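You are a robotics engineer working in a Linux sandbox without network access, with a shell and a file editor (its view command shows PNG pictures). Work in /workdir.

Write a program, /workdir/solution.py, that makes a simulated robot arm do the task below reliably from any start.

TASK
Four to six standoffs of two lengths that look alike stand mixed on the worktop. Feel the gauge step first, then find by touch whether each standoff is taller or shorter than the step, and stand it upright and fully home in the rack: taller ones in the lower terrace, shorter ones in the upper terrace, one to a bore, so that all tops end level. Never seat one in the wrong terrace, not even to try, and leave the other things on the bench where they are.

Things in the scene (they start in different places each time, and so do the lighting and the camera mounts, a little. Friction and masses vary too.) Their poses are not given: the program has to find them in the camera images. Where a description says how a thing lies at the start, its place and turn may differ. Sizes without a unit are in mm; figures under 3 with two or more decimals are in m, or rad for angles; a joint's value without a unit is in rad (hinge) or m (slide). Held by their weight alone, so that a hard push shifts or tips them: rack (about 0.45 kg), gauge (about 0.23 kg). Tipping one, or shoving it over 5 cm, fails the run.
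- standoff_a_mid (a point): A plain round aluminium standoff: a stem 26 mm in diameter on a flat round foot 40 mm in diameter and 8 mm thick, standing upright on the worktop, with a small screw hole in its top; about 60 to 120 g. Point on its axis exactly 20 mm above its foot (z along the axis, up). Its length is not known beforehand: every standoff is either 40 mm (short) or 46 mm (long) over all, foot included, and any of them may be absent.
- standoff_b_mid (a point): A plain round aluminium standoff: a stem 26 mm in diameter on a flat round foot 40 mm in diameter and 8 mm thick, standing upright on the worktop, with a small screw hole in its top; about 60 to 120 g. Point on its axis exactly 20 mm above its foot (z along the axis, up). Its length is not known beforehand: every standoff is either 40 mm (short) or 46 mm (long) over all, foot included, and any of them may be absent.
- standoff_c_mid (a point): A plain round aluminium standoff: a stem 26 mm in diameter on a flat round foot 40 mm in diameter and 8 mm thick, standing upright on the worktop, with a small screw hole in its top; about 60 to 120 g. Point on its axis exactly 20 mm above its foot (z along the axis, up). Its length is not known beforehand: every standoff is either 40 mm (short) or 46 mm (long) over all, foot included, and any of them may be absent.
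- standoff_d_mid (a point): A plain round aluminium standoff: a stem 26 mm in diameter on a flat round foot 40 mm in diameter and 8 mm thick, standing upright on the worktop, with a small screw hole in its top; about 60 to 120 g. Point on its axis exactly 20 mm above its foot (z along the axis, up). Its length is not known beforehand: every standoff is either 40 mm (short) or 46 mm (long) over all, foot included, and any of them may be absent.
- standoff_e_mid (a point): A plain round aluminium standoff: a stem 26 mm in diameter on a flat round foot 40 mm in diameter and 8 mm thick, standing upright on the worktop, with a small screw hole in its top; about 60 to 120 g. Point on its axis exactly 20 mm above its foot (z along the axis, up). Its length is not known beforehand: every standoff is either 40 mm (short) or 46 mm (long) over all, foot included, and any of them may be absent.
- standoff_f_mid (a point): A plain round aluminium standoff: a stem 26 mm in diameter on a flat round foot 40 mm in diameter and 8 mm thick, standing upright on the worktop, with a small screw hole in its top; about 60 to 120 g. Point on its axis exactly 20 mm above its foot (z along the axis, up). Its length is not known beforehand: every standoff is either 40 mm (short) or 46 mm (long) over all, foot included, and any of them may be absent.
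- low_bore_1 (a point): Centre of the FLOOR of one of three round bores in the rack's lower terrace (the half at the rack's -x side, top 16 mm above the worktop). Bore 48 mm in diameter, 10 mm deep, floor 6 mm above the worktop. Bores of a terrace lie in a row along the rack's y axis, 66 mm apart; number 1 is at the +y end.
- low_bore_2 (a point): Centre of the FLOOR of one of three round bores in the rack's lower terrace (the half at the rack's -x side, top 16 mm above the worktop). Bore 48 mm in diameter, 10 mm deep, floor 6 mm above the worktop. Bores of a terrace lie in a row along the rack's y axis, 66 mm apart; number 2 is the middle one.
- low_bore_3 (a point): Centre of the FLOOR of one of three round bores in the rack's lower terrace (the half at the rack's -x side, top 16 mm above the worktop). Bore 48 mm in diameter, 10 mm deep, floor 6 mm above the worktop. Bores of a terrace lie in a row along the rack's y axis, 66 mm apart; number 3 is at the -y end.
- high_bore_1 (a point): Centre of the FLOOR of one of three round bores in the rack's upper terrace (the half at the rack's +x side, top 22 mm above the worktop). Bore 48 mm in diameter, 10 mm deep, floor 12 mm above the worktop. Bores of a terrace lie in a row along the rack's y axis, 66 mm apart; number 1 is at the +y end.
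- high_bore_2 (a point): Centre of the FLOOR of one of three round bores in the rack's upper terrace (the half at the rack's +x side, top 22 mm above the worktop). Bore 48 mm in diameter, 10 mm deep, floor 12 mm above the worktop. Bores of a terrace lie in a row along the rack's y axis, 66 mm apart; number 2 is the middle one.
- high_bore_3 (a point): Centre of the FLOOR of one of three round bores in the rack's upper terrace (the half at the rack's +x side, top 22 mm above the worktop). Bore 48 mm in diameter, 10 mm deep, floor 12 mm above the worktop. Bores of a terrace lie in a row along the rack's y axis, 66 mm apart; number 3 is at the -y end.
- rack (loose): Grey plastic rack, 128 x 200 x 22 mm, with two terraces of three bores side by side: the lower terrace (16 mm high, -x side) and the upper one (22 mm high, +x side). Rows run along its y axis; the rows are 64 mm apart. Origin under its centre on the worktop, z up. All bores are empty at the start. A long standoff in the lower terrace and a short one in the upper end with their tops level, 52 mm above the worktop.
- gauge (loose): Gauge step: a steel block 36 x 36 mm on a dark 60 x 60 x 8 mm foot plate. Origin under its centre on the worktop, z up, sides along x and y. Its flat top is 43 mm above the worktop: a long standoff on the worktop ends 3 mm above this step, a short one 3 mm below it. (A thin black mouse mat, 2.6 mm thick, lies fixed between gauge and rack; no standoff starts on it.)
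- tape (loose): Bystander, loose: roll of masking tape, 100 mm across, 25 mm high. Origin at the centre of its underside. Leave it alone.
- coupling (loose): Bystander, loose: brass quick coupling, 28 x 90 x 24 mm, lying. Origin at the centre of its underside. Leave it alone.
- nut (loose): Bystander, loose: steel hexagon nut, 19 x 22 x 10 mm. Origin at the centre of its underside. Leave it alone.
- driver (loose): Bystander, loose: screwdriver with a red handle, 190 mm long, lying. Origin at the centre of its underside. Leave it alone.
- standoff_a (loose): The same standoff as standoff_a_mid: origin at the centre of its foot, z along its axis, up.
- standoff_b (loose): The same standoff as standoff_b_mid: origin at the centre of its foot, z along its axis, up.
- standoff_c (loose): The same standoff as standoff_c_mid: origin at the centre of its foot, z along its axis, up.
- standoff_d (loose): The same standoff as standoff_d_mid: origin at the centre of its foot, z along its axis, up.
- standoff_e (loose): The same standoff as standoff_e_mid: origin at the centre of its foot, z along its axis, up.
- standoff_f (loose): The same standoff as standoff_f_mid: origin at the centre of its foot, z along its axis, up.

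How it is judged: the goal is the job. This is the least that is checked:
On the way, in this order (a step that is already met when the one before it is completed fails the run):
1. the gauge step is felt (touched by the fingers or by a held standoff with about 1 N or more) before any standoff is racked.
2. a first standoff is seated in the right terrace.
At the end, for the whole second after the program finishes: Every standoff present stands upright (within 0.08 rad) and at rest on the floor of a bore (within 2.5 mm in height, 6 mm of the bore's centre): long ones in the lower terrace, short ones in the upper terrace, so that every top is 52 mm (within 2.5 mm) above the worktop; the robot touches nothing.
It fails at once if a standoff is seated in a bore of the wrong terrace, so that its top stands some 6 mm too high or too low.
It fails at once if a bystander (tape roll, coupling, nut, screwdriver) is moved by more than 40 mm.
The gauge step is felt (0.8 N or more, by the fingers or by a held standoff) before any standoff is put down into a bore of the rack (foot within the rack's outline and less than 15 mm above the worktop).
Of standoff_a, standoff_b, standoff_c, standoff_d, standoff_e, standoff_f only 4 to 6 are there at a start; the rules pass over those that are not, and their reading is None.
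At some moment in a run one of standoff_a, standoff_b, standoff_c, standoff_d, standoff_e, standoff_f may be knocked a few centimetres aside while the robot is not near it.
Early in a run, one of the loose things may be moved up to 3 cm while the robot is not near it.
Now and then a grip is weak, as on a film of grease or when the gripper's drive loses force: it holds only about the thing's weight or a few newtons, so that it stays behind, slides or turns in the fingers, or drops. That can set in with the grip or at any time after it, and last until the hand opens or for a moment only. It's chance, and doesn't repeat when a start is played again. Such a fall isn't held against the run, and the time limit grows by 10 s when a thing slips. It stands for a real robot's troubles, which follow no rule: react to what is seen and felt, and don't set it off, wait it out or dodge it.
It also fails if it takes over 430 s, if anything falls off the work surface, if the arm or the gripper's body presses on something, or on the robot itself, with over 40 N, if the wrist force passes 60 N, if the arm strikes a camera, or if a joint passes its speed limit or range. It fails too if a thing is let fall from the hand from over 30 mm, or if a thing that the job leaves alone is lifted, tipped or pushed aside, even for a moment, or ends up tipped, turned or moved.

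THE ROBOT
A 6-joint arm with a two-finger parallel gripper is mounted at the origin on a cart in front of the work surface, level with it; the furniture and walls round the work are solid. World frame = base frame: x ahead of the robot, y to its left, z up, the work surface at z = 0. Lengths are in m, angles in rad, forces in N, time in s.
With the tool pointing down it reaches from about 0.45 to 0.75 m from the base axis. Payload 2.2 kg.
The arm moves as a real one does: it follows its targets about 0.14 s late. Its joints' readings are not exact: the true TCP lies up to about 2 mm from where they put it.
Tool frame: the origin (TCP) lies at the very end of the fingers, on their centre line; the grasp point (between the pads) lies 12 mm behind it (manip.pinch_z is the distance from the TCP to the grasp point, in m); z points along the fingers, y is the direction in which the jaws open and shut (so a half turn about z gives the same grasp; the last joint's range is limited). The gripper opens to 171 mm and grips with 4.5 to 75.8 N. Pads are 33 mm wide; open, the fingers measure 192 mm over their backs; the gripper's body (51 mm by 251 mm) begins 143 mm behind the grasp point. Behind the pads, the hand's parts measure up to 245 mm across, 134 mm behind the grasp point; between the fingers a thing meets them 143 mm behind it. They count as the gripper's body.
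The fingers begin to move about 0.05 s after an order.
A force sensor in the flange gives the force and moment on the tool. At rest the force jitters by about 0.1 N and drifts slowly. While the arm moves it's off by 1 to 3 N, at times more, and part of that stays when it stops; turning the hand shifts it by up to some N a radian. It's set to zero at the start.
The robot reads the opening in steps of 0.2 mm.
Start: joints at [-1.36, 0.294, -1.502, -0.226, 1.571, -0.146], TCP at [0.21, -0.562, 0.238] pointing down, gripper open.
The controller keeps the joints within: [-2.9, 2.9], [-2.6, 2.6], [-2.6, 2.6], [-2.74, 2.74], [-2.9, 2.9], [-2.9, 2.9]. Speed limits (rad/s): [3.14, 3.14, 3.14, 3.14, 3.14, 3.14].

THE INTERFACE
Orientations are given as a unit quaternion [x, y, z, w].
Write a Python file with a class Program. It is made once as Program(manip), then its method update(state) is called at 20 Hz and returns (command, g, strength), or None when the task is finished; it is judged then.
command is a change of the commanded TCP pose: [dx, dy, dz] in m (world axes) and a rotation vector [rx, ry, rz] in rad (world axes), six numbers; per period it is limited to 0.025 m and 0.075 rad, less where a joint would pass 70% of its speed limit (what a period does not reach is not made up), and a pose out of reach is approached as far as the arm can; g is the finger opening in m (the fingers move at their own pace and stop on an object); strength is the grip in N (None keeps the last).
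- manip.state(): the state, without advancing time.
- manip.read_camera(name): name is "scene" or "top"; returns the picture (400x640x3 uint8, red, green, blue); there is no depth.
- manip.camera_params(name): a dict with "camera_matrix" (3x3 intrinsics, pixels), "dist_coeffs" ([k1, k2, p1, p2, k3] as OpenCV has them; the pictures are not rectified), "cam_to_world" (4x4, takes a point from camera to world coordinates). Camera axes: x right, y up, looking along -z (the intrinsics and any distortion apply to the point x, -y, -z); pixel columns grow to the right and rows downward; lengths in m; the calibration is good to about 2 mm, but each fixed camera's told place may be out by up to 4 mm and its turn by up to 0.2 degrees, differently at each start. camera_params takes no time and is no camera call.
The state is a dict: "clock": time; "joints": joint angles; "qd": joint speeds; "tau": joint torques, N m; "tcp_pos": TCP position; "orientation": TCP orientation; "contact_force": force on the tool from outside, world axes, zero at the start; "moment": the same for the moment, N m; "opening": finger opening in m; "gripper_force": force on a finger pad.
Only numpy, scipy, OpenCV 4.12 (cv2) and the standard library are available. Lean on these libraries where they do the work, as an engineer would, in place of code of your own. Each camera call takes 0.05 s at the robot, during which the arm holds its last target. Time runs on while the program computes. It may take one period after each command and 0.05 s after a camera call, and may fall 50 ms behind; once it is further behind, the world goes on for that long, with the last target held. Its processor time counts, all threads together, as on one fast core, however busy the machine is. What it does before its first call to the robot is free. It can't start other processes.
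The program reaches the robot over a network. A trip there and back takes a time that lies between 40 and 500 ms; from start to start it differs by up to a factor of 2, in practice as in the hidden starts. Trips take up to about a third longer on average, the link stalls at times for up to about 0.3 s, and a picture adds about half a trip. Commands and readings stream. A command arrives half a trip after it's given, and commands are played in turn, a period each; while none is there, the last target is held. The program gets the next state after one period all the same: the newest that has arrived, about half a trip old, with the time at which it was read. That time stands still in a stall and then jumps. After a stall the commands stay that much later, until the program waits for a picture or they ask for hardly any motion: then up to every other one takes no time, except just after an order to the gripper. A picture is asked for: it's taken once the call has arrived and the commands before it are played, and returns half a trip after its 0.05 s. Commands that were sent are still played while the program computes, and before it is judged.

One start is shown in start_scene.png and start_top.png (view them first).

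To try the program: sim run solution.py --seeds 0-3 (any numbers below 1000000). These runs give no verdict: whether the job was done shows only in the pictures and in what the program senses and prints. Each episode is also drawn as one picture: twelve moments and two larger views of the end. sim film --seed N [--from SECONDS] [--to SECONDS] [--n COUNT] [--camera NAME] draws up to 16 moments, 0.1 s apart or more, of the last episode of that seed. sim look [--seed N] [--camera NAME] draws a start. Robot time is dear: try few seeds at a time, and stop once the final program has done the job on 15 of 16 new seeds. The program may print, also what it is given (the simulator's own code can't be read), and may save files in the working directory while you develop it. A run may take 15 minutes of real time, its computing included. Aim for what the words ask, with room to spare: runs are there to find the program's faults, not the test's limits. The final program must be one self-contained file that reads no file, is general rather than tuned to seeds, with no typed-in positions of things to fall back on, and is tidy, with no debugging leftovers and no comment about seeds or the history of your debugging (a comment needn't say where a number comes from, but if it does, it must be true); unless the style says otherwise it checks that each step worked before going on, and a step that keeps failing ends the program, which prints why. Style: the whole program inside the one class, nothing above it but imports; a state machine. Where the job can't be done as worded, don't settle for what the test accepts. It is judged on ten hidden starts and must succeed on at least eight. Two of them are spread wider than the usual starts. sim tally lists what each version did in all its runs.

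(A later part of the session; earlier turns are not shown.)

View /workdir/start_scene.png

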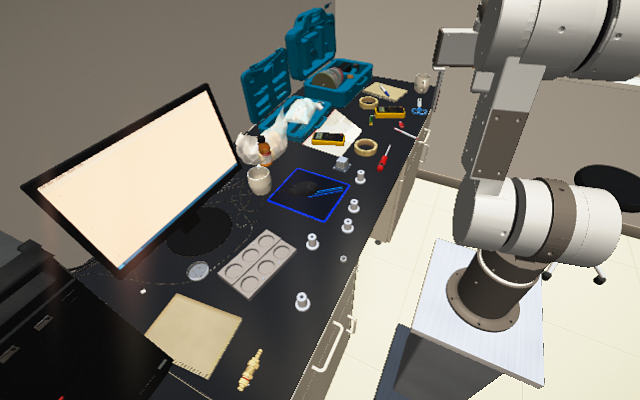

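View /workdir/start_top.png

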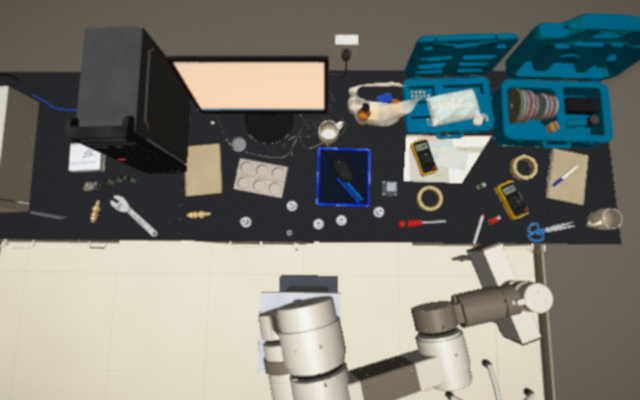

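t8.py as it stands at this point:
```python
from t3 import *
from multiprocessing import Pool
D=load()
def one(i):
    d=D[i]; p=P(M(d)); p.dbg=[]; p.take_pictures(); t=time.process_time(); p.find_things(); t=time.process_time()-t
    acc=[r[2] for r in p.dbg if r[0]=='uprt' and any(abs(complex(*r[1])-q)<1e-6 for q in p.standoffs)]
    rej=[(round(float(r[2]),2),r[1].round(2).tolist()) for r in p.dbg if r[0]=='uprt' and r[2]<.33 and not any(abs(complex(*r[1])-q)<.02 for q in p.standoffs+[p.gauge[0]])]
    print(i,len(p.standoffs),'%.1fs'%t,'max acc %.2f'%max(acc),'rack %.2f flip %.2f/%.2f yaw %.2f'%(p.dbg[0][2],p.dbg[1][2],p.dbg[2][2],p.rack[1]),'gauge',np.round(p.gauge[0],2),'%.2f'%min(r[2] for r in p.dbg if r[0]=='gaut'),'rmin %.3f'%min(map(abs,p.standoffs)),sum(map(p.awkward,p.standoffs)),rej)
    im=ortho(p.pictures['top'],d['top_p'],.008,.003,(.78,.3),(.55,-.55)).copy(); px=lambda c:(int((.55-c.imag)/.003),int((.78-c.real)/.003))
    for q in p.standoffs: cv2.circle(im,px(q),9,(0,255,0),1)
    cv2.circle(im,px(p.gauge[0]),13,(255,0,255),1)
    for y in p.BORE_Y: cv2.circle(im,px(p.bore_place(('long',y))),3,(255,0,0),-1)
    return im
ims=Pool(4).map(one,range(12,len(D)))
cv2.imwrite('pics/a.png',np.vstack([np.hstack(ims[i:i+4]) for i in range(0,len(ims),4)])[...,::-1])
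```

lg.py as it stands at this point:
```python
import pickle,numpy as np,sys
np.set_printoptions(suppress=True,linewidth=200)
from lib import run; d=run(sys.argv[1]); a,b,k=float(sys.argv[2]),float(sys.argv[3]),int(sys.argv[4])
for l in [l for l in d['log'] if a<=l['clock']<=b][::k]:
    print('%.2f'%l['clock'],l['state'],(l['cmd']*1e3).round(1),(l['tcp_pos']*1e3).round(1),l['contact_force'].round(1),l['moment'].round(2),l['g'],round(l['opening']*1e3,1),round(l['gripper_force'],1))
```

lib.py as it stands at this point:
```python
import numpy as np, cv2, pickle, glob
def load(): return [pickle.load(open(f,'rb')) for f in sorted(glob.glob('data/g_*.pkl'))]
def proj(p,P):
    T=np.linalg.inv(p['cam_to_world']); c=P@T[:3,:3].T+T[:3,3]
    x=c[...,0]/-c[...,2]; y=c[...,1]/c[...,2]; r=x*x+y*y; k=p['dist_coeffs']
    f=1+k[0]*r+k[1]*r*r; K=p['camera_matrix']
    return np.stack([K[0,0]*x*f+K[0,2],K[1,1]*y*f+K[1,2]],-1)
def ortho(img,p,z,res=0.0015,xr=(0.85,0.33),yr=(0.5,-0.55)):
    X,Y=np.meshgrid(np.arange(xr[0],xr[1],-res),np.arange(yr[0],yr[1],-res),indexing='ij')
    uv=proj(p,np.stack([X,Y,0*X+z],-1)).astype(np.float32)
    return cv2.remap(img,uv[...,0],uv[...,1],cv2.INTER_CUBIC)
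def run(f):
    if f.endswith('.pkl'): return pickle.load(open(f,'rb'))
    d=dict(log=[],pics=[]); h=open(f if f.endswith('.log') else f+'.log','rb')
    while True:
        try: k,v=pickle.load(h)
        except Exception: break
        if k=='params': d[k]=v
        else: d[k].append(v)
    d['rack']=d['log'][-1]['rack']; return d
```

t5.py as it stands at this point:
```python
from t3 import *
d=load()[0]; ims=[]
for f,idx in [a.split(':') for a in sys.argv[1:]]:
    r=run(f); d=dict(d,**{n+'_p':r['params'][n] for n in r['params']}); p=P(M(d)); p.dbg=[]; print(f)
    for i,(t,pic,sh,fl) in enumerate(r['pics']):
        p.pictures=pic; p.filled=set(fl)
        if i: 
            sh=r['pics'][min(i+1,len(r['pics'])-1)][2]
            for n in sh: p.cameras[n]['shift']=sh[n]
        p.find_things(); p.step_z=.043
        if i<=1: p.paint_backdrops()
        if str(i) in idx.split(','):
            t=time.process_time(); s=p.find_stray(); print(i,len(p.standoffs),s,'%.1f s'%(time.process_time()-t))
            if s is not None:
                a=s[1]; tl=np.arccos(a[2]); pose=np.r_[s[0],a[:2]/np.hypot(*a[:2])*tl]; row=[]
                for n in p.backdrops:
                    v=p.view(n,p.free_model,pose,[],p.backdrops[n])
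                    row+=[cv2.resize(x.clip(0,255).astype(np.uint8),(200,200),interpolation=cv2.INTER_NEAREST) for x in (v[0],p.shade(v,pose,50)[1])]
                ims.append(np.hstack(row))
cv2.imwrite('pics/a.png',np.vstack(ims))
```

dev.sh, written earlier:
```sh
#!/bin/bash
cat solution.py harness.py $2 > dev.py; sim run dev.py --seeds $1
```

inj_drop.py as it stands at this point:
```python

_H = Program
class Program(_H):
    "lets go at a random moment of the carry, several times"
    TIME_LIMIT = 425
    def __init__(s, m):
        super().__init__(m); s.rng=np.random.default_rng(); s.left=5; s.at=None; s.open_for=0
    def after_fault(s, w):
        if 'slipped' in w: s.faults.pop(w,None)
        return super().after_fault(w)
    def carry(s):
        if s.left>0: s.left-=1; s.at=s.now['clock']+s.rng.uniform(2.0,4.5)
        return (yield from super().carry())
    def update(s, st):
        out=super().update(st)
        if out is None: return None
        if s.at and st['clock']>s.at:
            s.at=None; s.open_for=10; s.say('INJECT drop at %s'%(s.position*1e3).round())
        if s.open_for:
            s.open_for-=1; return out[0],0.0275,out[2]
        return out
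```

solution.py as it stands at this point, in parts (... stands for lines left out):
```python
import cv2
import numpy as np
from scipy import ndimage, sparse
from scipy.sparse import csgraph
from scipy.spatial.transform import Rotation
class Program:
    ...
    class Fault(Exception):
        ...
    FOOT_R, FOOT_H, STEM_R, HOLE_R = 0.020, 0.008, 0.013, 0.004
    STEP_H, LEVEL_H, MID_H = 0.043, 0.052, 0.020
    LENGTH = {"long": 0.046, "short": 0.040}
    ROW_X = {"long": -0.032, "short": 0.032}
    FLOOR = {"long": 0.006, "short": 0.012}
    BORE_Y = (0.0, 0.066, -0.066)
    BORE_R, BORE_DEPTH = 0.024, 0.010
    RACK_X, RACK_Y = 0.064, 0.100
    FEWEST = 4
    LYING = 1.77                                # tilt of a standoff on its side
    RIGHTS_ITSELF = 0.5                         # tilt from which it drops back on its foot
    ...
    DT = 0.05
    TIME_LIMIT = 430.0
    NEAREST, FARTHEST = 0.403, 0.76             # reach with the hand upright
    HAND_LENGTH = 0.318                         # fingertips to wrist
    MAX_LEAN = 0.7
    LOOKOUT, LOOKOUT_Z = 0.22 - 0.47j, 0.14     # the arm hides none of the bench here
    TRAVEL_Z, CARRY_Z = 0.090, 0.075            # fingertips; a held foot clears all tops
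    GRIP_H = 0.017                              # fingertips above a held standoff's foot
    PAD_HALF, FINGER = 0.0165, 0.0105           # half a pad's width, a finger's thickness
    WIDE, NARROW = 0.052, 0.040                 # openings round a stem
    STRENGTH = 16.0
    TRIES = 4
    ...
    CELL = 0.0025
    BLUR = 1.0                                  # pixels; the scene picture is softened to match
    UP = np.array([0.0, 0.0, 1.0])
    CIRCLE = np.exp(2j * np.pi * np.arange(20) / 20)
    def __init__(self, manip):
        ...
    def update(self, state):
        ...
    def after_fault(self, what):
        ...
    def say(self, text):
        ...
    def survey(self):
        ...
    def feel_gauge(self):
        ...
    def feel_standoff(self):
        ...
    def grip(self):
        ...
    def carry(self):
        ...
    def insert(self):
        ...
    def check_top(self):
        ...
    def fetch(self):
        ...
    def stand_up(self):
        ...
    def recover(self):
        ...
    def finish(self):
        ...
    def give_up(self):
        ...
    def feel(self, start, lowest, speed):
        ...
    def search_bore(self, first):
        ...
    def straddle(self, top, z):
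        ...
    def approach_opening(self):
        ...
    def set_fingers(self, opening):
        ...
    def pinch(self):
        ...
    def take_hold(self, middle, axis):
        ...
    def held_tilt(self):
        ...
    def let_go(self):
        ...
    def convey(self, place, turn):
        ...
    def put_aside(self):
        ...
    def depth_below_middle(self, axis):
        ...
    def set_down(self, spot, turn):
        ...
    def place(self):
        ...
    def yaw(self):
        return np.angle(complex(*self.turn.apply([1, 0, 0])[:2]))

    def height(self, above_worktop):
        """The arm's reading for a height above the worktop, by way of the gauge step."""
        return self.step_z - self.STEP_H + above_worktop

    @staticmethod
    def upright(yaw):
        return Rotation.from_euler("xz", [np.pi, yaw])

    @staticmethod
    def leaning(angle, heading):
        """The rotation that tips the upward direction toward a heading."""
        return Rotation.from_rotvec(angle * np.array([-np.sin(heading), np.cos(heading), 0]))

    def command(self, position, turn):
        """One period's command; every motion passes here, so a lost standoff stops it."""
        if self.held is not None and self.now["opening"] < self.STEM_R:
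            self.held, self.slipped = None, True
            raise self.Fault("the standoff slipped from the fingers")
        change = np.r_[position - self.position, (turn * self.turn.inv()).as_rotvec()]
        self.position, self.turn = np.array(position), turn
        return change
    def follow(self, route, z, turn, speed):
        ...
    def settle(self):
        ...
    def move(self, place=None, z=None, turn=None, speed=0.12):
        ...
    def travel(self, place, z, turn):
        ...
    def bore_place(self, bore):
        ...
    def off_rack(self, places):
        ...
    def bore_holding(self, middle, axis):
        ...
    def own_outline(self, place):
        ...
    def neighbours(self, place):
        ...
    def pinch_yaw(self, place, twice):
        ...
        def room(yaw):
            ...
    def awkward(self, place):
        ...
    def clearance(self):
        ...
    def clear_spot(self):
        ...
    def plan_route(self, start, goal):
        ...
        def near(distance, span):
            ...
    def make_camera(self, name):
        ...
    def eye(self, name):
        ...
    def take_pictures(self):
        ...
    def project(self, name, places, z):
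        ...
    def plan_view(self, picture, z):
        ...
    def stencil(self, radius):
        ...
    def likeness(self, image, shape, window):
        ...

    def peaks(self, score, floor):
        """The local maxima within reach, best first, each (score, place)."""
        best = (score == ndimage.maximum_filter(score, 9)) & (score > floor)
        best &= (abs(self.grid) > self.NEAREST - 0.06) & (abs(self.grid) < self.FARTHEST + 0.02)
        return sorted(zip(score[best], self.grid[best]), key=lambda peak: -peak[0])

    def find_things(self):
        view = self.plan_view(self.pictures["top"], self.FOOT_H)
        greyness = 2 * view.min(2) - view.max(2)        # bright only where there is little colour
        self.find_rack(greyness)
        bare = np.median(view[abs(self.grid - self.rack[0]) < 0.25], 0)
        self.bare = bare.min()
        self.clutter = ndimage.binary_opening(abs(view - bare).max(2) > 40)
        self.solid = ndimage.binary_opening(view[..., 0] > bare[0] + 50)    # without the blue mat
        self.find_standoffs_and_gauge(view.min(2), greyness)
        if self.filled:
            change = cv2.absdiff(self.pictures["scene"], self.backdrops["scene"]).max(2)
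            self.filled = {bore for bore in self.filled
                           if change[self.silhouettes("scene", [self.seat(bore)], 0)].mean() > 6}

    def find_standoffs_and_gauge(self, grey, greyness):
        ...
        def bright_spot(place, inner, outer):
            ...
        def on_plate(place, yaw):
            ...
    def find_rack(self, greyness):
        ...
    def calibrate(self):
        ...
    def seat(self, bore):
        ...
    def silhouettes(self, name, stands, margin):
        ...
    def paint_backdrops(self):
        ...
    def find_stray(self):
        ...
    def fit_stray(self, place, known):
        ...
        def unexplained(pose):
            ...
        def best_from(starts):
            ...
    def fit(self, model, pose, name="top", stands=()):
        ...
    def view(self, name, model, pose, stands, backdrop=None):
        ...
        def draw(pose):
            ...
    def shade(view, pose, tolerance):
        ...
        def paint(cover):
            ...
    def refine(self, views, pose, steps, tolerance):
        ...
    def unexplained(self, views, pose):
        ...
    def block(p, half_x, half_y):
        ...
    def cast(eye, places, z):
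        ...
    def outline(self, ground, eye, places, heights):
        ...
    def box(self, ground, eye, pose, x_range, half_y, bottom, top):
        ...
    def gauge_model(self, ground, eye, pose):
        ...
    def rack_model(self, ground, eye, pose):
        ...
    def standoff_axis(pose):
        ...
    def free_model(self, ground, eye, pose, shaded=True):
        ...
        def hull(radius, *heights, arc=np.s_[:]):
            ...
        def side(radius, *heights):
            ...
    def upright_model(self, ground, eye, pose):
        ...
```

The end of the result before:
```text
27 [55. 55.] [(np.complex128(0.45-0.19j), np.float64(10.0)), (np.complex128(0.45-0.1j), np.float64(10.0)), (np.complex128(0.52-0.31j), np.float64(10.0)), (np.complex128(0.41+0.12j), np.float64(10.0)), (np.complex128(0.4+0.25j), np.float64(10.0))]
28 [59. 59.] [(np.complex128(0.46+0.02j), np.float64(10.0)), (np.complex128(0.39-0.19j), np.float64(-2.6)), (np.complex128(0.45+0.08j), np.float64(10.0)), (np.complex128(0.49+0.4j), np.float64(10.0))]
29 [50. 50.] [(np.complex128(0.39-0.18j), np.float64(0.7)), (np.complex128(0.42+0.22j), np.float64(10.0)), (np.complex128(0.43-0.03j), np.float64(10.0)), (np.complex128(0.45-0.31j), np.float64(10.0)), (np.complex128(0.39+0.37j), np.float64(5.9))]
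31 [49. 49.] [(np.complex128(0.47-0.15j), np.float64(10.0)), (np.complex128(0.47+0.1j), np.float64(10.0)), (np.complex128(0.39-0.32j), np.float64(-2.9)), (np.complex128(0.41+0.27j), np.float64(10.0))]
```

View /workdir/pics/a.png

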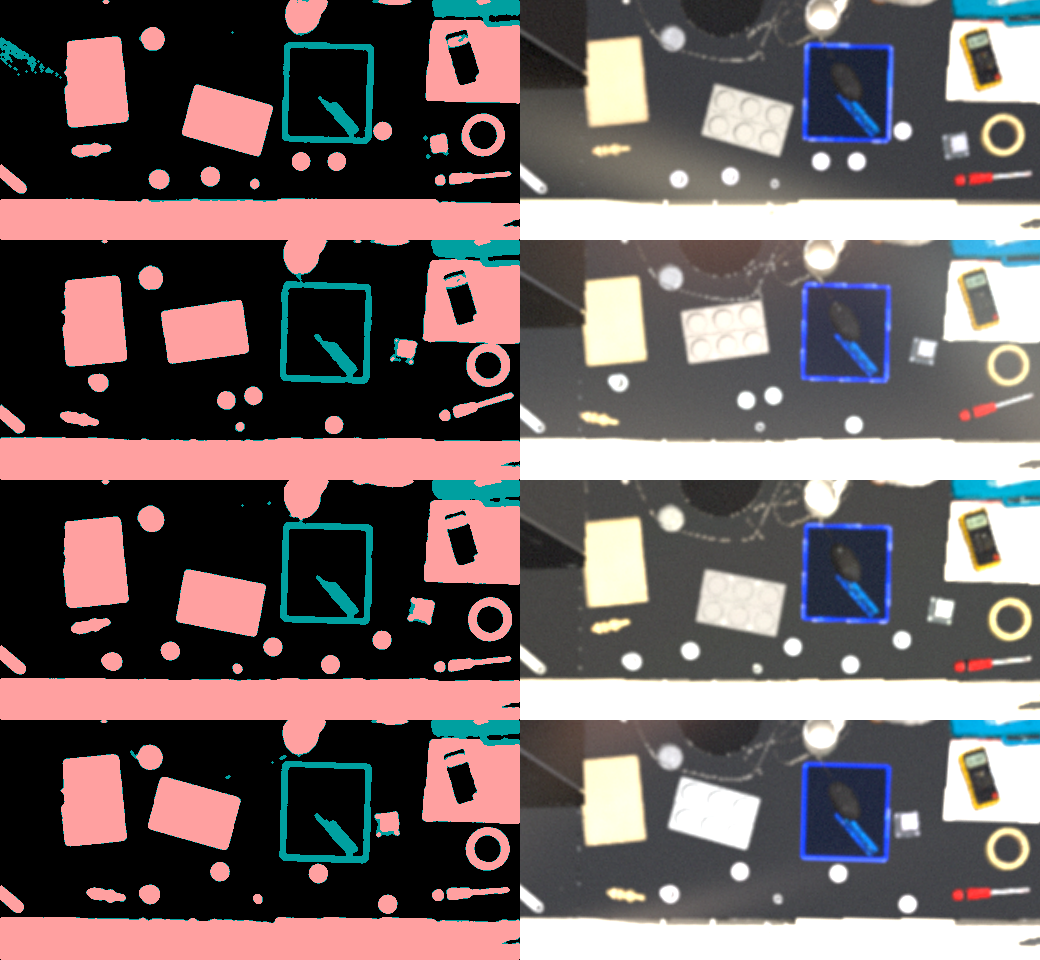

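```bash
cd /workdir; python3 - <<'E'
s=open('solution.py').read()
def rep(a,b):
    global s
    assert s.count(a)==1,(s.count(a),a); s=s.replace(a,b)
rep('''        greyness = 2 * view.min(2) - view.max(2)        # bright only where there is little colour
        self.find_rack(greyness)
        bare = np.median(view[abs(self.grid - self.rack[0]) < 0.25], 0)
        self.bare = bare.min()
''','''        self.find_rack(self.greyness(view))
        bare = np.median(view[abs(self.grid - self.rack[0]) < 0.25], 0)
        self.bare = bare.min()
        local = ndimage.percentile_filter(view[::4, ::4], 20, size=(13, 13, 1))
        glare = cv2.GaussianBlur((local - bare).clip(0, 45).astype(np.float32), (0, 0), 2)
        view -= cv2.resize(glare, self.grid.shape[::-1])
''')
rep('''        self.find_standoffs_and_gauge(view.min(2), greyness)
''','''        beyond_edge = ndimage.binary_dilation(self.solid.mean(1) > 0.6, iterations=3)
        self.solid[beyond_edge] = False                                     # and without the floor
        self.find_standoffs_and_gauge(view.min(2), self.greyness(view))
''')
rep('''    def find_things(self):
''','''    @staticmethod
    def greyness(view):
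        """Bright only where the view is bright and has little colour."""
        return 2 * view.min(2) - view.max(2)

    def find_things(self):
        """Find the rack, the clutter, the standoffs and the gauge; see that seated ones still are."""
''')
rep('''.mean() > 6}''','''.mean() > 12}''')
open('solution.py','w').write(s)
E
OMP_NUM_THREADS=1 OPENBLAS_NUM_THREADS=1 python3 t8.py | cut -c1-110;  OMP_NUM_THREADS=1 OPENBLAS_NUM_THREADS=1 python3 t6.py | tail -1
cat > inj_rack.py <<'E'

_H = Program
class Program(_H):
    "lets go over the rack"
    def __init__(s, m):
        super().__init__(m); s.rng=np.random.default_rng(); s.left=3
    def carry(s):
        if not s.left or not s.filled: return (yield from super().carry())
        s.left-=1
        b=[(s.kind,y) for y in s.BORE_Y if (s.kind,y) not in s.filled][-1]
        p=s.bore_place(b)+s.rng.uniform(0.004,.022)*np.exp(1j*s.rng.uniform(0,6.28))
        yield from s.convey(p,s.upright(0)); s.say('INJECT drop at %s'%np.round(p,3))
        s.held=None; s.slipped=True; s.opening=s.rng.choice([.0275,.04])
        for i in range(20): yield np.zeros(6)
        return 'survey'
E
./dev.sh 5,9,11,12 inj_rack.py
```

```text
12 5 1.3s max acc 0.08 rack 0.07 flip 0.08/0.22 yaw -0.29 gauge (0.55-0.34j) 0.12 rmin 0.418 0 [(0.23, [0.32, 
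13 4 1.3s max acc 0.10 rack 0.06 flip 0.06/0.21 yaw -0.02 gauge (0.52-0.41j) 0.10 rmin 0.435 0 [(0.09, [0.32, 
26 6 1.3s max acc 0.09 rack 0.07 flip 0.07/0.21 yaw -0.05 gauge (0.58-0.37j) 0.11 rmin 0.437 0 [(0.21, [0.32, 
27 5 1.4s max acc 0.09 rack 0.07 flip 0.09/0.24 yaw -0.27 gauge (0.49-0.44j) 0.11 rmin 0.426 0 [(0.14, [0.32, 
14 5 1.2s max acc 0.12 rack 0.07 flip 0.06/0.21 yaw -0.08 gauge (0.53-0.44j) 0.10 rmin 0.428 0 [(0.31, [0.31, 
15 5 1.2s max acc 0.09 rack 0.07 flip 0.06/0.19 yaw -0.12 gauge (0.54-0.37j) 0.11 rmin 0.441 0 [(0.21, [0.32, 
22 5 1.1s max acc 0.11 rack 0.09 flip 0.10/0.20 yaw -0.25 gauge (0.53-0.37j) 0.09 rmin 0.421 0 []
23 6 1.1s max acc 0.11 rack 0.07 flip 0.08/0.20 yaw -0.05 gauge (0.54-0.36j) 0.10 rmin 0.420 0 [(0.14, [0.31, 
28 4 1.1s max acc 0.07 rack 0.08 flip 0.06/0.20 yaw 0.14 gauge (0.57-0.36j) 0.11 rmin 0.429 0 []
29 5 1.4s max acc 0.10 rack 0.07 flip 0.07/0.19 yaw -0.19 gauge (0.52-0.4j) 0.10 rmin 0.426 0 [(0.24, [0.32, 0
18 4 1.1s max acc 0.11 rack 0.06 flip 0.06/0.18 yaw -0.27 gauge (0.47-0.33j) 0.09 rmin 0.426 0 [(0.14, [0.32, 
19 5 1.4s max acc 0.12 rack 0.07 flip 0.08/0.20 yaw -0.00 gauge (0.54-0.38j) 0.10 rmin 0.450 0 [(0.12, [0.32, 
20 4 1.1s max acc 0.10 rack 0.06 flip 0.08/0.19 yaw -0.21 gauge (0.44-0.38j) 0.11 rmin 0.422 0 [(0.24, [0.32, 
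21 4 1.1s max acc 0.12 rack 0.07 flip 0.07/0.20 yaw -0.14 gauge (0.47-0.44j) 0.11 rmin 0.456 0 [(0.1, [0.32, -
30 5 1.2s max acc 0.10 rack 0.06 flip 0.05/0.17 yaw 0.21 gauge (0.55-0.39j) 0.10 rmin 0.421 0 [(0.24, [0.31, -
31 4 1.3s max acc 0.12 rack 0.08 flip 0.06/0.20 yaw -0.27 gauge (0.59-0.32j) 0.11 rmin 0.480 0 [(0.12, [0.32, 
16 6 1.2s max acc 0.09 rack 0.07 flip 0.05/0.19 yaw 0.12 gauge (0.55-0.4j) 0.10 rmin 0.417 0 [(0.13, [0.32, -0
17 5 1.3s max acc 0.09 rack 0.07 flip 0.07/0.20 yaw -0.10 gauge (0.54-0.42j) 0.12 rmin 0.435 0 [(0.09, [0.33, 
24 5 1.1s max acc 0.10 rack 0.07 flip 0.15/0.24 yaw -0.29 gauge (0.57-0.34j) 0.09 rmin 0.464 0 [(0.1, [0.33, -
25 4 1.1s max acc 0.11 rack 0.06 flip 0.07/0.20 yaw -0.01 gauge (0.51-0.39j) 0.10 rmin 0.431 0 [(0.11, [0.32, 
6 bad of 168
seed 5: ran (412.61 s, 18.38 s of it while the program computed)
  peaks (forces smoothed over 0.04 s; joint_speed as a share of its limit): {'wrist_N': 16.84, 'joint_speed': 0.61}
  printed:
    data/r_1799225433309
      11.8 s  gauge step felt at 43.3 mm
      22.0 s  top +2.9 mm from the step: long
      34.1 s  cameras shifted by -1.2, +0.4 mm
      41.4 s  top +3.0 mm from the step: long
      62.6 s  seated, top -0.0 mm from level
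      73.0 s  top +3.0 mm from the step: long
      82.8 s  INJECT drop at (0.563+0.053j)
      87.1 s  fetching a standoff tilted by 1.56 rad to a clear spot
     117.6 s  stand_up: the standoff slipped from the fingers
     122.2 s  fetching a standoff tilted by 1.80 rad to a clear spot
     178.1 s  top -3.0 mm from the step: short
     190.0 s  INJECT drop at (0.636+0.046j)
     194.7 s  fetching a standoff tilted by 1.39 rad to a clear spot
     252.3 s  top -3.1 mm from the step: short
     263.9 s  INJECT drop at (0.617+0.064j)
     268.5 s  fetching a standoff tilted by 1.22 rad to a clear spot
     286.9 s  fetch: no stem between the fingers
     292.1 s  fetching a standoff tilted by 1.48 rad to a clear spot
     348.4 s  top -3.1 mm from the step: short
     371.5 s  seated, top -0.0 mm from level
     384.6 s  top +2.9 mm from the step: long
     406.2 s  seated, top -0.0 mm from level
     411.1 s  giving up with 3 seated: out of time
seed 9: ran (308.03 s, 17.24 s of it while the program computed)
  peaks (forces smoothed over 0.04 s; joint_speed as a share of its limit): {'wrist_N': 19.7, 'joint_speed': 0.55}
  printed:
    data/r_1799225433434
      12.0 s  gauge step felt at 43.3 mm
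      24.3 s  top -3.0 mm from the step: short
      37.9 s  cameras shifted by -4.9, -0.6 mm
      47.2 s  top -3.1 mm from the step: short
      71.2 s  seated, top -0.0 mm from level
      83.2 s  top +2.9 mm from the step: long
      94.4 s  INJECT drop at (0.584+0.058j)
      99.0 s  fetching a standoff tilted by 1.55 rad to a clear spot
     157.1 s  top +2.9 mm from the step: long
     168.6 s  INJECT drop at (0.592+0.076j)
     185.7 s  seated, top -0.0 mm from level
     199.6 s  top -3.1 mm from the step: short
     212.4 s  INJECT drop at (0.656+0.078j)
     232.2 s  seated, top -0.0 mm from level
     236.3 s  fetching a standoff tilted by 0.00 rad to a clear spot
     275.6 s  top -3.1 mm from the step: short
     300.4 s  seated, top -0.0 mm from level
     306.4 s  done: 4 standoffs seated
seed 11: ran (412.91 s, 19.49 s of it while the program computed)
  peaks (forces smoothed over 0.04 s; joint_speed as a share of its limit): {'wrist_N': 17.68, 'joint_speed': 0.68}
  printed:
    data/r_1799225434283
      11.6 s  gauge step felt at 43.3 mm
      22.9 s  top -3.1 mm from the step: short
      35.0 s  cameras shifted by +5.3, +1.6 mm
      43.6 s  top -3.1 mm from the step: short
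      67.7 s  seated, top -0.1 mm from level
      79.1 s  top +2.9 mm from the step: long
      90.0 s  INJECT drop at (0.548+0.002j)
      94.2 s  fetching a standoff tilted by 1.78 rad to a clear spot
     113.9 s  fetch: no stem between the fingers
     118.6 s  fetching a standoff tilted by 1.40 rad to a clear spot
     172.2 s  top +2.9 mm from the step: long
     182.3 s  INJECT drop at (0.546+0.003j)
     186.7 s  fetching a standoff tilted by 1.38 rad to a clear spot
     241.1 s  top +2.9 mm from the step: long
     251.6 s  INJECT drop at (0.559+0.009j)
     255.9 s  fetching a standoff tilted by 1.35 rad to a clear spot
     312.8 s  top +2.9 mm from the step: long
     334.4 s  seated, top -0.1 mm from level
     348.1 s  top -3.1 mm from the step: short
     370.4 s  seated, top -0.1 mm from level
     383.9 s  top +2.9 mm from the step: long
     406.0 s  seated, top -0.1 mm from level
     411.4 s  giving up with 4 seated: out of time
seed 12: stopped at 430.01 s: out of time (430.01 s, 14.57 s of it while the program computed)
  peaks (forces smoothed over 0.04 s; joint_speed as a share of its limit): {'wrist_N': 17.91, 'joint_speed': 0.57}
  printed:
    data/r_1799225434223
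      11.4 s  gauge step felt at 43.2 mm
      24.2 s  feel_standoff: no top felt where a standoff was seen
      38.1 s  top -3.1 mm from the step: short
      50.4 s  cameras shifted by -0.2, -1.9 mm
      59.0 s  top -3.0 mm from the step: short
      81.5 s  seated, top -0.0 mm from level
      94.8 s  top -3.0 mm from the step: short
     107.4 s  INJECT drop at (0.546+0.111j)
     122.7 s  seated, top -0.0 mm from level
     135.4 s  top +2.9 mm from the step: long
     145.9 s  INJECT drop at (0.494+0.111j)
     150.5 s  fetching a standoff tilted by 1.67 rad to a clear spot
     204.8 s  top +2.9 mm from the step: long
     215.0 s  INJECT drop at (0.484+0.119j)
     219.5 s  fetching a standoff tilted by 1.81 rad to a clear spot
     273.6 s  top +2.9 mm from the step: long
     296.1 s  seated, top -0.0 mm from level
     309.1 s  top +2.9 mm from the step: long
     331.7 s  seated, top -0.1 mm from level
     345.8 s  top -3.0 mm from the step: short
     369.9 s  seated, top +0.0 mm from level
     374.3 s  fetching a standoff tilted by 0.00 rad to a clear spot
     412.1 s  top +2.9 mm from the step: long
seed 5 drawn, picture: /workdir/pics/film_52_5.png
seed 9 drawn, picture: /workdir/pics/film_52_9.png
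seed 11 drawn, picture: /workdir/pics/film_52_11.png
seed 12 drawn, picture: /workdir/pics/film_52_12.png
4 run
```

```bash
cd /workdir; python3 lg.py data/r_1799225433309 110 118 5; python3 lg.py data/r_1799225433309 280 286 4;  python3 lg.py data/r_1799225434283 107 112.5 4; python3 - <<'E'
from lib import *
r=run('data/r_1799225434223')
cv2.imwrite('pics/b.png',np.vstack([ortho(p['top'],r['params']['top'],.01) for t,p,_,_ in r['pics'][1:3]])[...,::-1])
E
python3 t5.py data/r_1799225433309:4,8,9 data/r_1799225434283:4,5,7,9; python3 - <<'E'
import cv2,numpy as np
a=cv2.imread('/workdir/pics/a.png');b=cv2.imread('/workdir/pics/b.png')
c=np.zeros((max(a.shape[0],b.shape[0]),a.shape[1]+b.shape[1],3),np.uint8);c[:a.shape[0],:a.shape[1]]=a;c[:b.shape[0],a.shape[1]:]=b;cv2.imwrite('/workdir/pics/a.png',c)
E
```

View /workdir/pics/a.png

```text
110.02 stand_up [455.4 118.7  23.7] [455.8 118.8  24.9] [-0.   0.8 -1.4] [0.45 0.14 0.02] 0.0 25.7 16.0
110.27 stand_up [455.4 118.7  22.2] [455.7 118.8  24.8] [ 0.1  0.7 -1.2] [0.45 0.14 0.02] 0.0 25.7 16.0
110.52 stand_up [455.4 118.7  20.7] [455.4 118.7  23.1] [-0.5  0.8 -1.2] [0.48 0.17 0.04] 0.0 25.7 16.0
110.78 stand_up [455.4 118.7  19.2] [455.4 118.7  21.5] [-0.2  1.  -1.5] [0.48 0.15 0.03] 0.0 25.7 16.0
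110.99 stand_up [455.4 118.7  17.7] [455.4 118.7  20.3] [-0.2  1.  -1.3] [0.48 0.14 0.03] 0.0 25.7 16.0
111.23 stand_up [455.4 118.7  16.2] [455.4 118.7  18.8] [-0.1  0.6 -1.5] [0.46 0.15 0.02] 0.0 25.7 16.0
111.50 stand_up [455.4 118.7  14.7] [455.4 118.7  17.2] [ 0.   0.6 -1.3] [0.46 0.15 0.02] 0.0 25.7 16.0
111.74 stand_up [455.4 118.7  13.2] [455.4 118.7  15.8] [-0.6  0.7 -0.9] [0.49 0.16 0.04] 0.0 25.7 16.0
112.03 stand_up [455.4 118.7  11.7] [455.4 118.7  14.1] [-0.   0.7 -1.3] [0.47 0.15 0.02] 0.0 25.7 16.0
112.28 stand_up [455.4 118.7  10.2] [455.4 118.7  12.5] [-0.5  0.2 -1. ] [0.45 0.17 0.02] 0.0 25.7 16.0
112.53 stand_up [455.4 118.7   8.7] [455.4 118.7  11. ] [ 0.   0.4 -1. ] [0.47 0.13 0.02] 0.0 25.7 16.0
112.77 stand_up [455.4 118.7   7.5] [456.1 118.7  10.2] [-1.   1.   3.6] [ 0.19  0.31 -0.05] 0.0 25.7 16.0
113.03 stand_up [455.4 118.7  10.7] [457.1 118.8   9.5] [-1.8  2.   8.9] [-0.02  0.39 -0.08] 0.0 25.7 16.0
113.28 stand_up [455.4 118.7  10.7] [456.6 118.6   9.4] [0.4 1.1 2.7] [ 0.24 -0.18  0.12] 0.0 25.7 16.0
113.53 stand_up [455.4 118.7  10.7] [454.9 118.7   9.9] [ 0.1  0.7 -1.3] [0.47 0.13 0.03] 0.0 25.7 16.0
113.77 stand_up [455.4 118.7  10.7] [455.  118.8  10.2] [ 0.   0.5 -1.2] [0.46 0.14 0.02] 0.0 25.7 16.0
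114.03 stand_up [455.4 118.7  10.7] [455.1 118.8  10.4] [-0.2  0.6 -1.3] [0.46 0.14 0.02] 0.04 25.7 16.0
114.25 stand_up [455.4 118.7  10.7] [455.3 118.7  10.5] [-0.4  0.6 -0.9] [0.41 0.16 0.02] 0.04 38.1 0.0
114.53 stand_up [455.5 118.5  11.2] [455.3 118.7  10.6] [-0.3  0.4 -0.4] [0.4  0.15 0.02] 0.04 39.9 0.0
114.78 stand_up [455.6 118.   12.4] [455.9 118.   11.4] [-0.2  0.3 -0.3] [0.37 0.16 0.03] 0.04 40.1 0.0
114.97 stand_up [455.7 117.6  13.7] [455.7 118.1  11.7] [-0.1  1.  -1.2] [0.54 0.18 0.05] 0.04 40.1 0.0
115.27 stand_up [455.8 117.1  14.9] [455.4 118.3  12.6] [-0.1  1.  -1.7] [0.75 0.23 0.04] 0.04 40.1 0.0
115.53 stand_up [455.9 116.7  16. ] [455.4 117.9  13.7] [-0.2  1.5 -2.6] [0.96 0.32 0.05] 0.04 40.1 0.0
115.78 stand_up [455.9 116.7  16.2] [455.3 117.7  14.6] [-0.3  1.7 -3. ] [1.14 0.36 0.06] 0.04 40.1 0.0
116.03 stand_up [455.9 116.7  16.2] [455.5 117.3  15.4] [-0.7  2.3 -3.1] [1.28 0.42 0.08] 0.04 40.1 0.0
116.28 stand_up [455.9 116.7  16.2] [455.9 116.6  16.1] [-0.4  2.2 -3.1] [1.27 0.43 0.08] 0.0 40.1 0.0
116.52 stand_up [455.9 116.7  16.2] [455.9 116.6  16.1] [-0.3  2.3 -2.9] [1.27 0.41 0.08] 0.0 33.9 0.0
116.78 stand_up [455.9 116.7  16.2] [455.9 116.7  16.1] [-0.2  2.  -3.2] [1.24 0.4  0.08] 0.0 25.4 16.0
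117.03 stand_up [455.9 116.7  24.1] [455.9 116.7  16. ] [-0.2  2.1 -3.1] [1.26 0.42 0.06] 0.0 25.9 1.6
117.22 stand_up [455.9 116.7  39.3] [455.5 116.5  15.9] [-0.2  2.6 -3.3] [1.3  0.38 0.11] 0.0 25.9 1.6
117.53 stand_up [455.9 116.7  50.2] [456.5 117.   30.6] [ 0.5  1.4 -3.6] [1.31 0.39 0.09] 0.0 16.0 12.3
117.78 recover [455.9 116.7  57.7] [455.8 116.6  45.1] [ 0.1  2.5 -2.8] [1.26 0.42 0.08] 0.0 0.5 0.0
280.04 fetch [619.1  40.2  36.7] [619.1  40.3  39.3] [ 0.4 -4.7  0.2] [-0.18  0.06  0.19] 0.044 43.9 0.2
280.24 fetch [619.1  40.2  35.4] [619.1  40.3  38. ] [ 0.  -4.7  0.3] [-0.19  0.07  0.19] 0.044 43.9 0.2
280.46 fetch [619.1  40.2  34.1] [619.1  40.3  36.6] [ 0.3 -4.6  0.4] [-0.19  0.09  0.19] 0.044 43.9 0.2
280.66 fetch [619.1  40.2  32.8] [619.1  40.3  35.3] [ 0.2 -4.2  0.8] [-0.16  0.11  0.17] 0.044 43.9 0.2
280.86 fetch [619.1  40.2  31.5] [619.1  40.3  34. ] [-0.2 -4.5  0.7] [-0.16  0.15  0.17] 0.044 44.1 0.3
281.05 fetch [619.1  40.2  30.2] [619.1  40.3  32.7] [-0.5 -4.4  0.4] [-0.17  0.15  0.17] 0.044 44.1 0.3
281.25 fetch [619.1  40.2  28.9] [619.1  40.2  31.5] [-0.1 -4.4  0.3] [-0.18  0.13  0.16] 0.044 44.1 0.2
281.45 fetch [619.1  40.2  27.6] [619.1  40.2  30.2] [ 0.4 -4.5  0.5] [-0.2   0.09  0.19] 0.044 44.1 0.2
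281.62 fetch [619.1  40.2  26.3] [619.1  40.2  29. ] [ 0.1 -4.7  0. ] [-0.19  0.09  0.19] 0.044 43.9 0.2
281.82 fetch [619.1  40.2  25. ] [619.1  40.2  27.8] [ 0.1 -4.8  0.1] [-0.21  0.1   0.18] 0.044 43.9 0.2
282.05 fetch [619.1  40.2  23.7] [619.1  40.2  26.4] [ 0.1 -4.4  0.3] [-0.19  0.09  0.17] 0.044 43.9 0.2
282.26 fetch [619.1  40.2  22.4] [619.1  40.2  25.1] [-0.1 -4.4 -0. ] [-0.19  0.07  0.17] 0.044 43.9 0.2
282.46 fetch [619.1  40.2  21.1] [619.1  40.2  23.8] [ 0.  -4.5 -0. ] [-0.18  0.07  0.18] 0.044 43.9 0.2
282.63 fetch [619.1  40.2  19.8] [619.1  40.2  22.6] [-0.2 -4.4  0.2] [-0.18  0.1   0.18] 0.044 43.9 0.2
282.84 fetch [619.1  40.2  19.8] [619.9  40.1  22.2] [-3.  -4.1  7. ] [-0.12  1.11  0.21] 0.044 44.1 3.6
283.04 fetch [619.1  40.2  22.7] [621.   39.9  22.3] [-5.  -4.2 13.2] [-0.15  1.87  0.27] 0.044 44.1 6.8
283.26 fetch [619.1  40.2  22.7] [621.5  39.9  22.4] [ 0.3 -4.7  7.4] [-0.23  0.14  0.21] 0.044 44.1 3.9
283.45 fetch [619.1  40.2  22.7] [619.6  40.   22.3] [ 2.2 -5.1  1.6] [-0.25 -0.35  0.18] 0.044 43.9 0.8
283.65 fetch [619.1  40.2  22.7] [619.1  40.   22.3] [ 1.2 -4.7  0.8] [-0.27 -0.24  0.17] 0.0 43.9 0.5
283.85 fetch [619.1  40.2  22.7] [618.9  40.1  22.3] [ 0.2 -4.8  1.5] [-0.2   0.03  0.18] 0.0 41.2 0.8
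284.05 fetch [619.1  40.2  22.7] [618.8  40.3  22.3] [ 0.6 -4.4  0.3] [-0.17 -0.08  0.19] 0.0 39.2 16.0
284.23 fetch [619.1  40.2  22.7] [618.8  40.3  22.3] [ 0.6 -4.5  0.2] [-0.14 -0.09  0.19] 0.0 39.2 16.0
284.43 fetch [619.1  40.2  22.7] [618.8  40.3  22.3] [ 0.9 -4.5  0.2] [-0.14 -0.08  0.19] 0.0 39.2 16.0
284.61 fetch [619.1  40.2  22.7] [618.7  40.3  22.3] [ 0.7 -4.4  0.1] [-0.14 -0.08  0.19] 0.0 39.2 16.0
284.83 fetch [619.1  40.2  22.7] [618.7  40.3  22.3] [ 0.6 -4.3  0.1] [-0.14 -0.07  0.19] 0.0 39.2 16.0
285.05 fetch [619.1  40.2  22.7] [618.7  40.3  22.3] [ 0.7 -4.3  0.1] [-0.14 -0.07  0.19] 0.0 39.2 16.0
285.25 fetch [619.1  40.2  22.7] [618.7  40.3  22.3] [ 0.7 -4.3 -0. ] [-0.14 -0.07  0.19] 0.0 39.2 16.0
285.42 fetch [619.1  40.2  22.7] [618.7  40.3  22.3] [ 0.8 -4.5  0.1] [-0.13 -0.07  0.19] 0.0 39.2 16.0
285.62 fetch [619.1  40.2  22.7] [618.7  40.3  22.3] [ 0.7 -4.3  0. ] [-0.13 -0.07  0.2 ] 0.0 39.2 16.0
285.84 fetch [619.1  40.2  22.7] [618.7  40.3  22.3] [ 0.8 -4.1 -0.1] [-0.13 -0.07  0.19] 0.0 39.2 16.0
107.00 fetch [559.2  -5.5  29.3] [559.2  -5.5  32.2] [1.7 0.3 0.9] [0.03 0.02 0.  ] 0.044 43.9 0.0
107.21 fetch [559.2  -5.5  28. ] [559.2  -5.5  30.8] [1.3 0.7 0.9] [0.03 0.01 0.01] 0.044 43.9 0.0
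107.40 fetch [559.2  -5.5  26.7] [559.2  -5.5  29.6] [1.8 0.5 0.9] [ 0.03  0.02 -0.  ] 0.044 43.9 0.0
107.60 fetch [559.2  -5.5  25.4] [559.2  -5.5  28.3] [ 1.6 -0.1  0.8] [0.03 0.02 0.  ] 0.044 43.9 0.0
107.79 fetch [559.2  -5.5  24.1] [559.2  -5.5  27.1] [1.1 0.3 0.9] [0.03 0.01 0.  ] 0.044 43.9 0.0
108.01 fetch [559.2  -5.5  22.8] [559.2  -5.5  25.7] [1.2 0.5 0.8] [ 0.03  0.02 -0.  ] 0.044 43.9 0.0
108.15 fetch [559.2  -5.5  21.5] [559.2  -5.5  24.7] [1.3 0.5 0.9] [ 0.03  0.01 -0.01] 0.044 43.9 0.0
108.41 fetch [559.2  -5.5  20.2] [559.2  -5.5  23.1] [1.4 0.2 1.4] [0.03 0.01 0.  ] 0.044 43.9 0.0
108.59 fetch [559.2  -5.5  18.9] [559.2  -5.5  21.9] [1.4 0.2 0.9] [ 0.03  0.01 -0.  ] 0.044 43.9 0.0
108.79 fetch [559.2  -5.5  17.6] [559.2  -5.5  20.6] [1.6 0.3 1. ] [0.03 0.01 0.  ] 0.044 43.9 0.0
108.99 fetch [559.2  -5.5  16.9] [559.2  -5.5  19.3] [1.  0.3 0.9] [ 0.03  0.01 -0.  ] 0.044 43.9 0.0
109.18 fetch [559.2  -5.5  16.9] [559.2  -5.5  18. ] [1.  0.4 1.1] [0.04 0.01 0.  ] 0.044 43.9 0.0
109.32 fetch [559.2  -5.5  16.9] [559.1  -5.5  17.2] [1.  0.5 0.7] [0.03 0.01 0.  ] 0.044 43.9 0.0
109.62 fetch [559.2  -5.5  16.9] [559.2  -5.5  16.9] [1.1 0.4 0.6] [0.03 0.01 0.  ] 0.044 43.9 0.0
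109.78 fetch [559.2  -5.5  16.9] [559.2  -5.5  16.9] [1.  0.5 0.6] [0.03 0.01 0.  ] 0.044 43.9 0.0
110.01 fetch [559.2  -5.5  16.9] [559.2  -5.5  16.9] [0.8 0.2 0.6] [ 0.03  0.01 -0.  ] 0.044 43.9 0.0
110.16 fetch [559.2  -5.5  16.9] [559.2  -5.5  16.9] [0.9 0.3 0.8] [0.03 0.01 0.  ] 0.044 43.9 0.0
110.22 fetch [559.2  -5.5  16.9] [559.2  -5.5  16.9] [0.7 0.3 0.8] [ 0.03  0.02 -0.  ] 0.044 43.9 0.0
110.60 fetch [559.2  -5.5  16.9] [559.2  -5.5  16.9] [1.1 0.2 0.7] [0.03 0.02 0.  ] 0.0 43.9 0.0
110.76 fetch [559.2  -5.5  16.9] [559.2  -5.5  16.9] [0.8 0.3 0.7] [ 0.03  0.02 -0.  ] 0.0 43.9 0.0
111.01 fetch [559.2  -5.5  16.9] [559.2  -5.5  16.9] [0.7 0.6 0.9] [ 0.03  0.07 -0.  ] 0.0 39.4 16.0
111.20 fetch [559.2  -5.5  16.9] [559.2  -5.5  16.8] [0.6 0.4 0.9] [0.06 0.07 0.01] 0.0 39.4 16.0
111.42 fetch [559.2  -5.5  16.9] [559.2  -5.5  16.9] [0.8 0.3 0.9] [0.04 0.07 0.  ] 0.0 39.4 16.0
111.58 fetch [559.2  -5.5  16.9] [559.2  -5.5  16.9] [0.6 0.5 0.8] [ 0.05  0.07 -0.01] 0.0 39.4 16.0
111.79 fetch [559.2  -5.5  16.9] [559.2  -5.5  16.9] [0.7 0.5 0.7] [0.04 0.07 0.  ] 0.0 39.4 16.0
112.00 fetch [559.2  -5.5  16.9] [559.2  -5.5  16.9] [0.5 0.4 0.9] [ 0.04  0.06 -0.  ] 0.0 39.4 16.0
112.18 fetch [559.2  -5.5  16.9] [559.2  -5.5  16.9] [0.7 0.5 0.7] [0.05 0.07 0.01] 0.0 39.4 16.0
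112.39 fetch [559.2  -5.5  16.9] [559.2  -5.5  16.9] [0.6 0.3 0.9] [0.04 0.07 0.  ] 0.0 39.4 16.0
data/r_1799225433309
4 4 (array([0.54  , 0.0836, 0.0305]), array([-0.6299,  0.7765,  0.0173])) 2.4 s
8 5 None 0.0 s
9 4 (array([0.6164, 0.0314, 0.025 ]), array([0.1822, 0.9176, 0.3532])) 2.1 s
data/r_1799225434283
4 4 (array([ 0.5698, -0.0065,  0.0279]), array([-0.9731,  0.0978, -0.2084])) 2.1 s
5 4 (array([ 0.5691, -0.0071,  0.0219]), array([ 0.9819, -0.0528,  0.1817])) 2.1 s
7 4 (array([ 0.5689, -0.0044,  0.0222]), array([0.9791, 0.0763, 0.1884])) 2.2 s
9 4 (array([ 0.5645, -0.0204,  0.0285]), array([ 0.2986, -0.929 ,  0.2188])) 5.4 s
```

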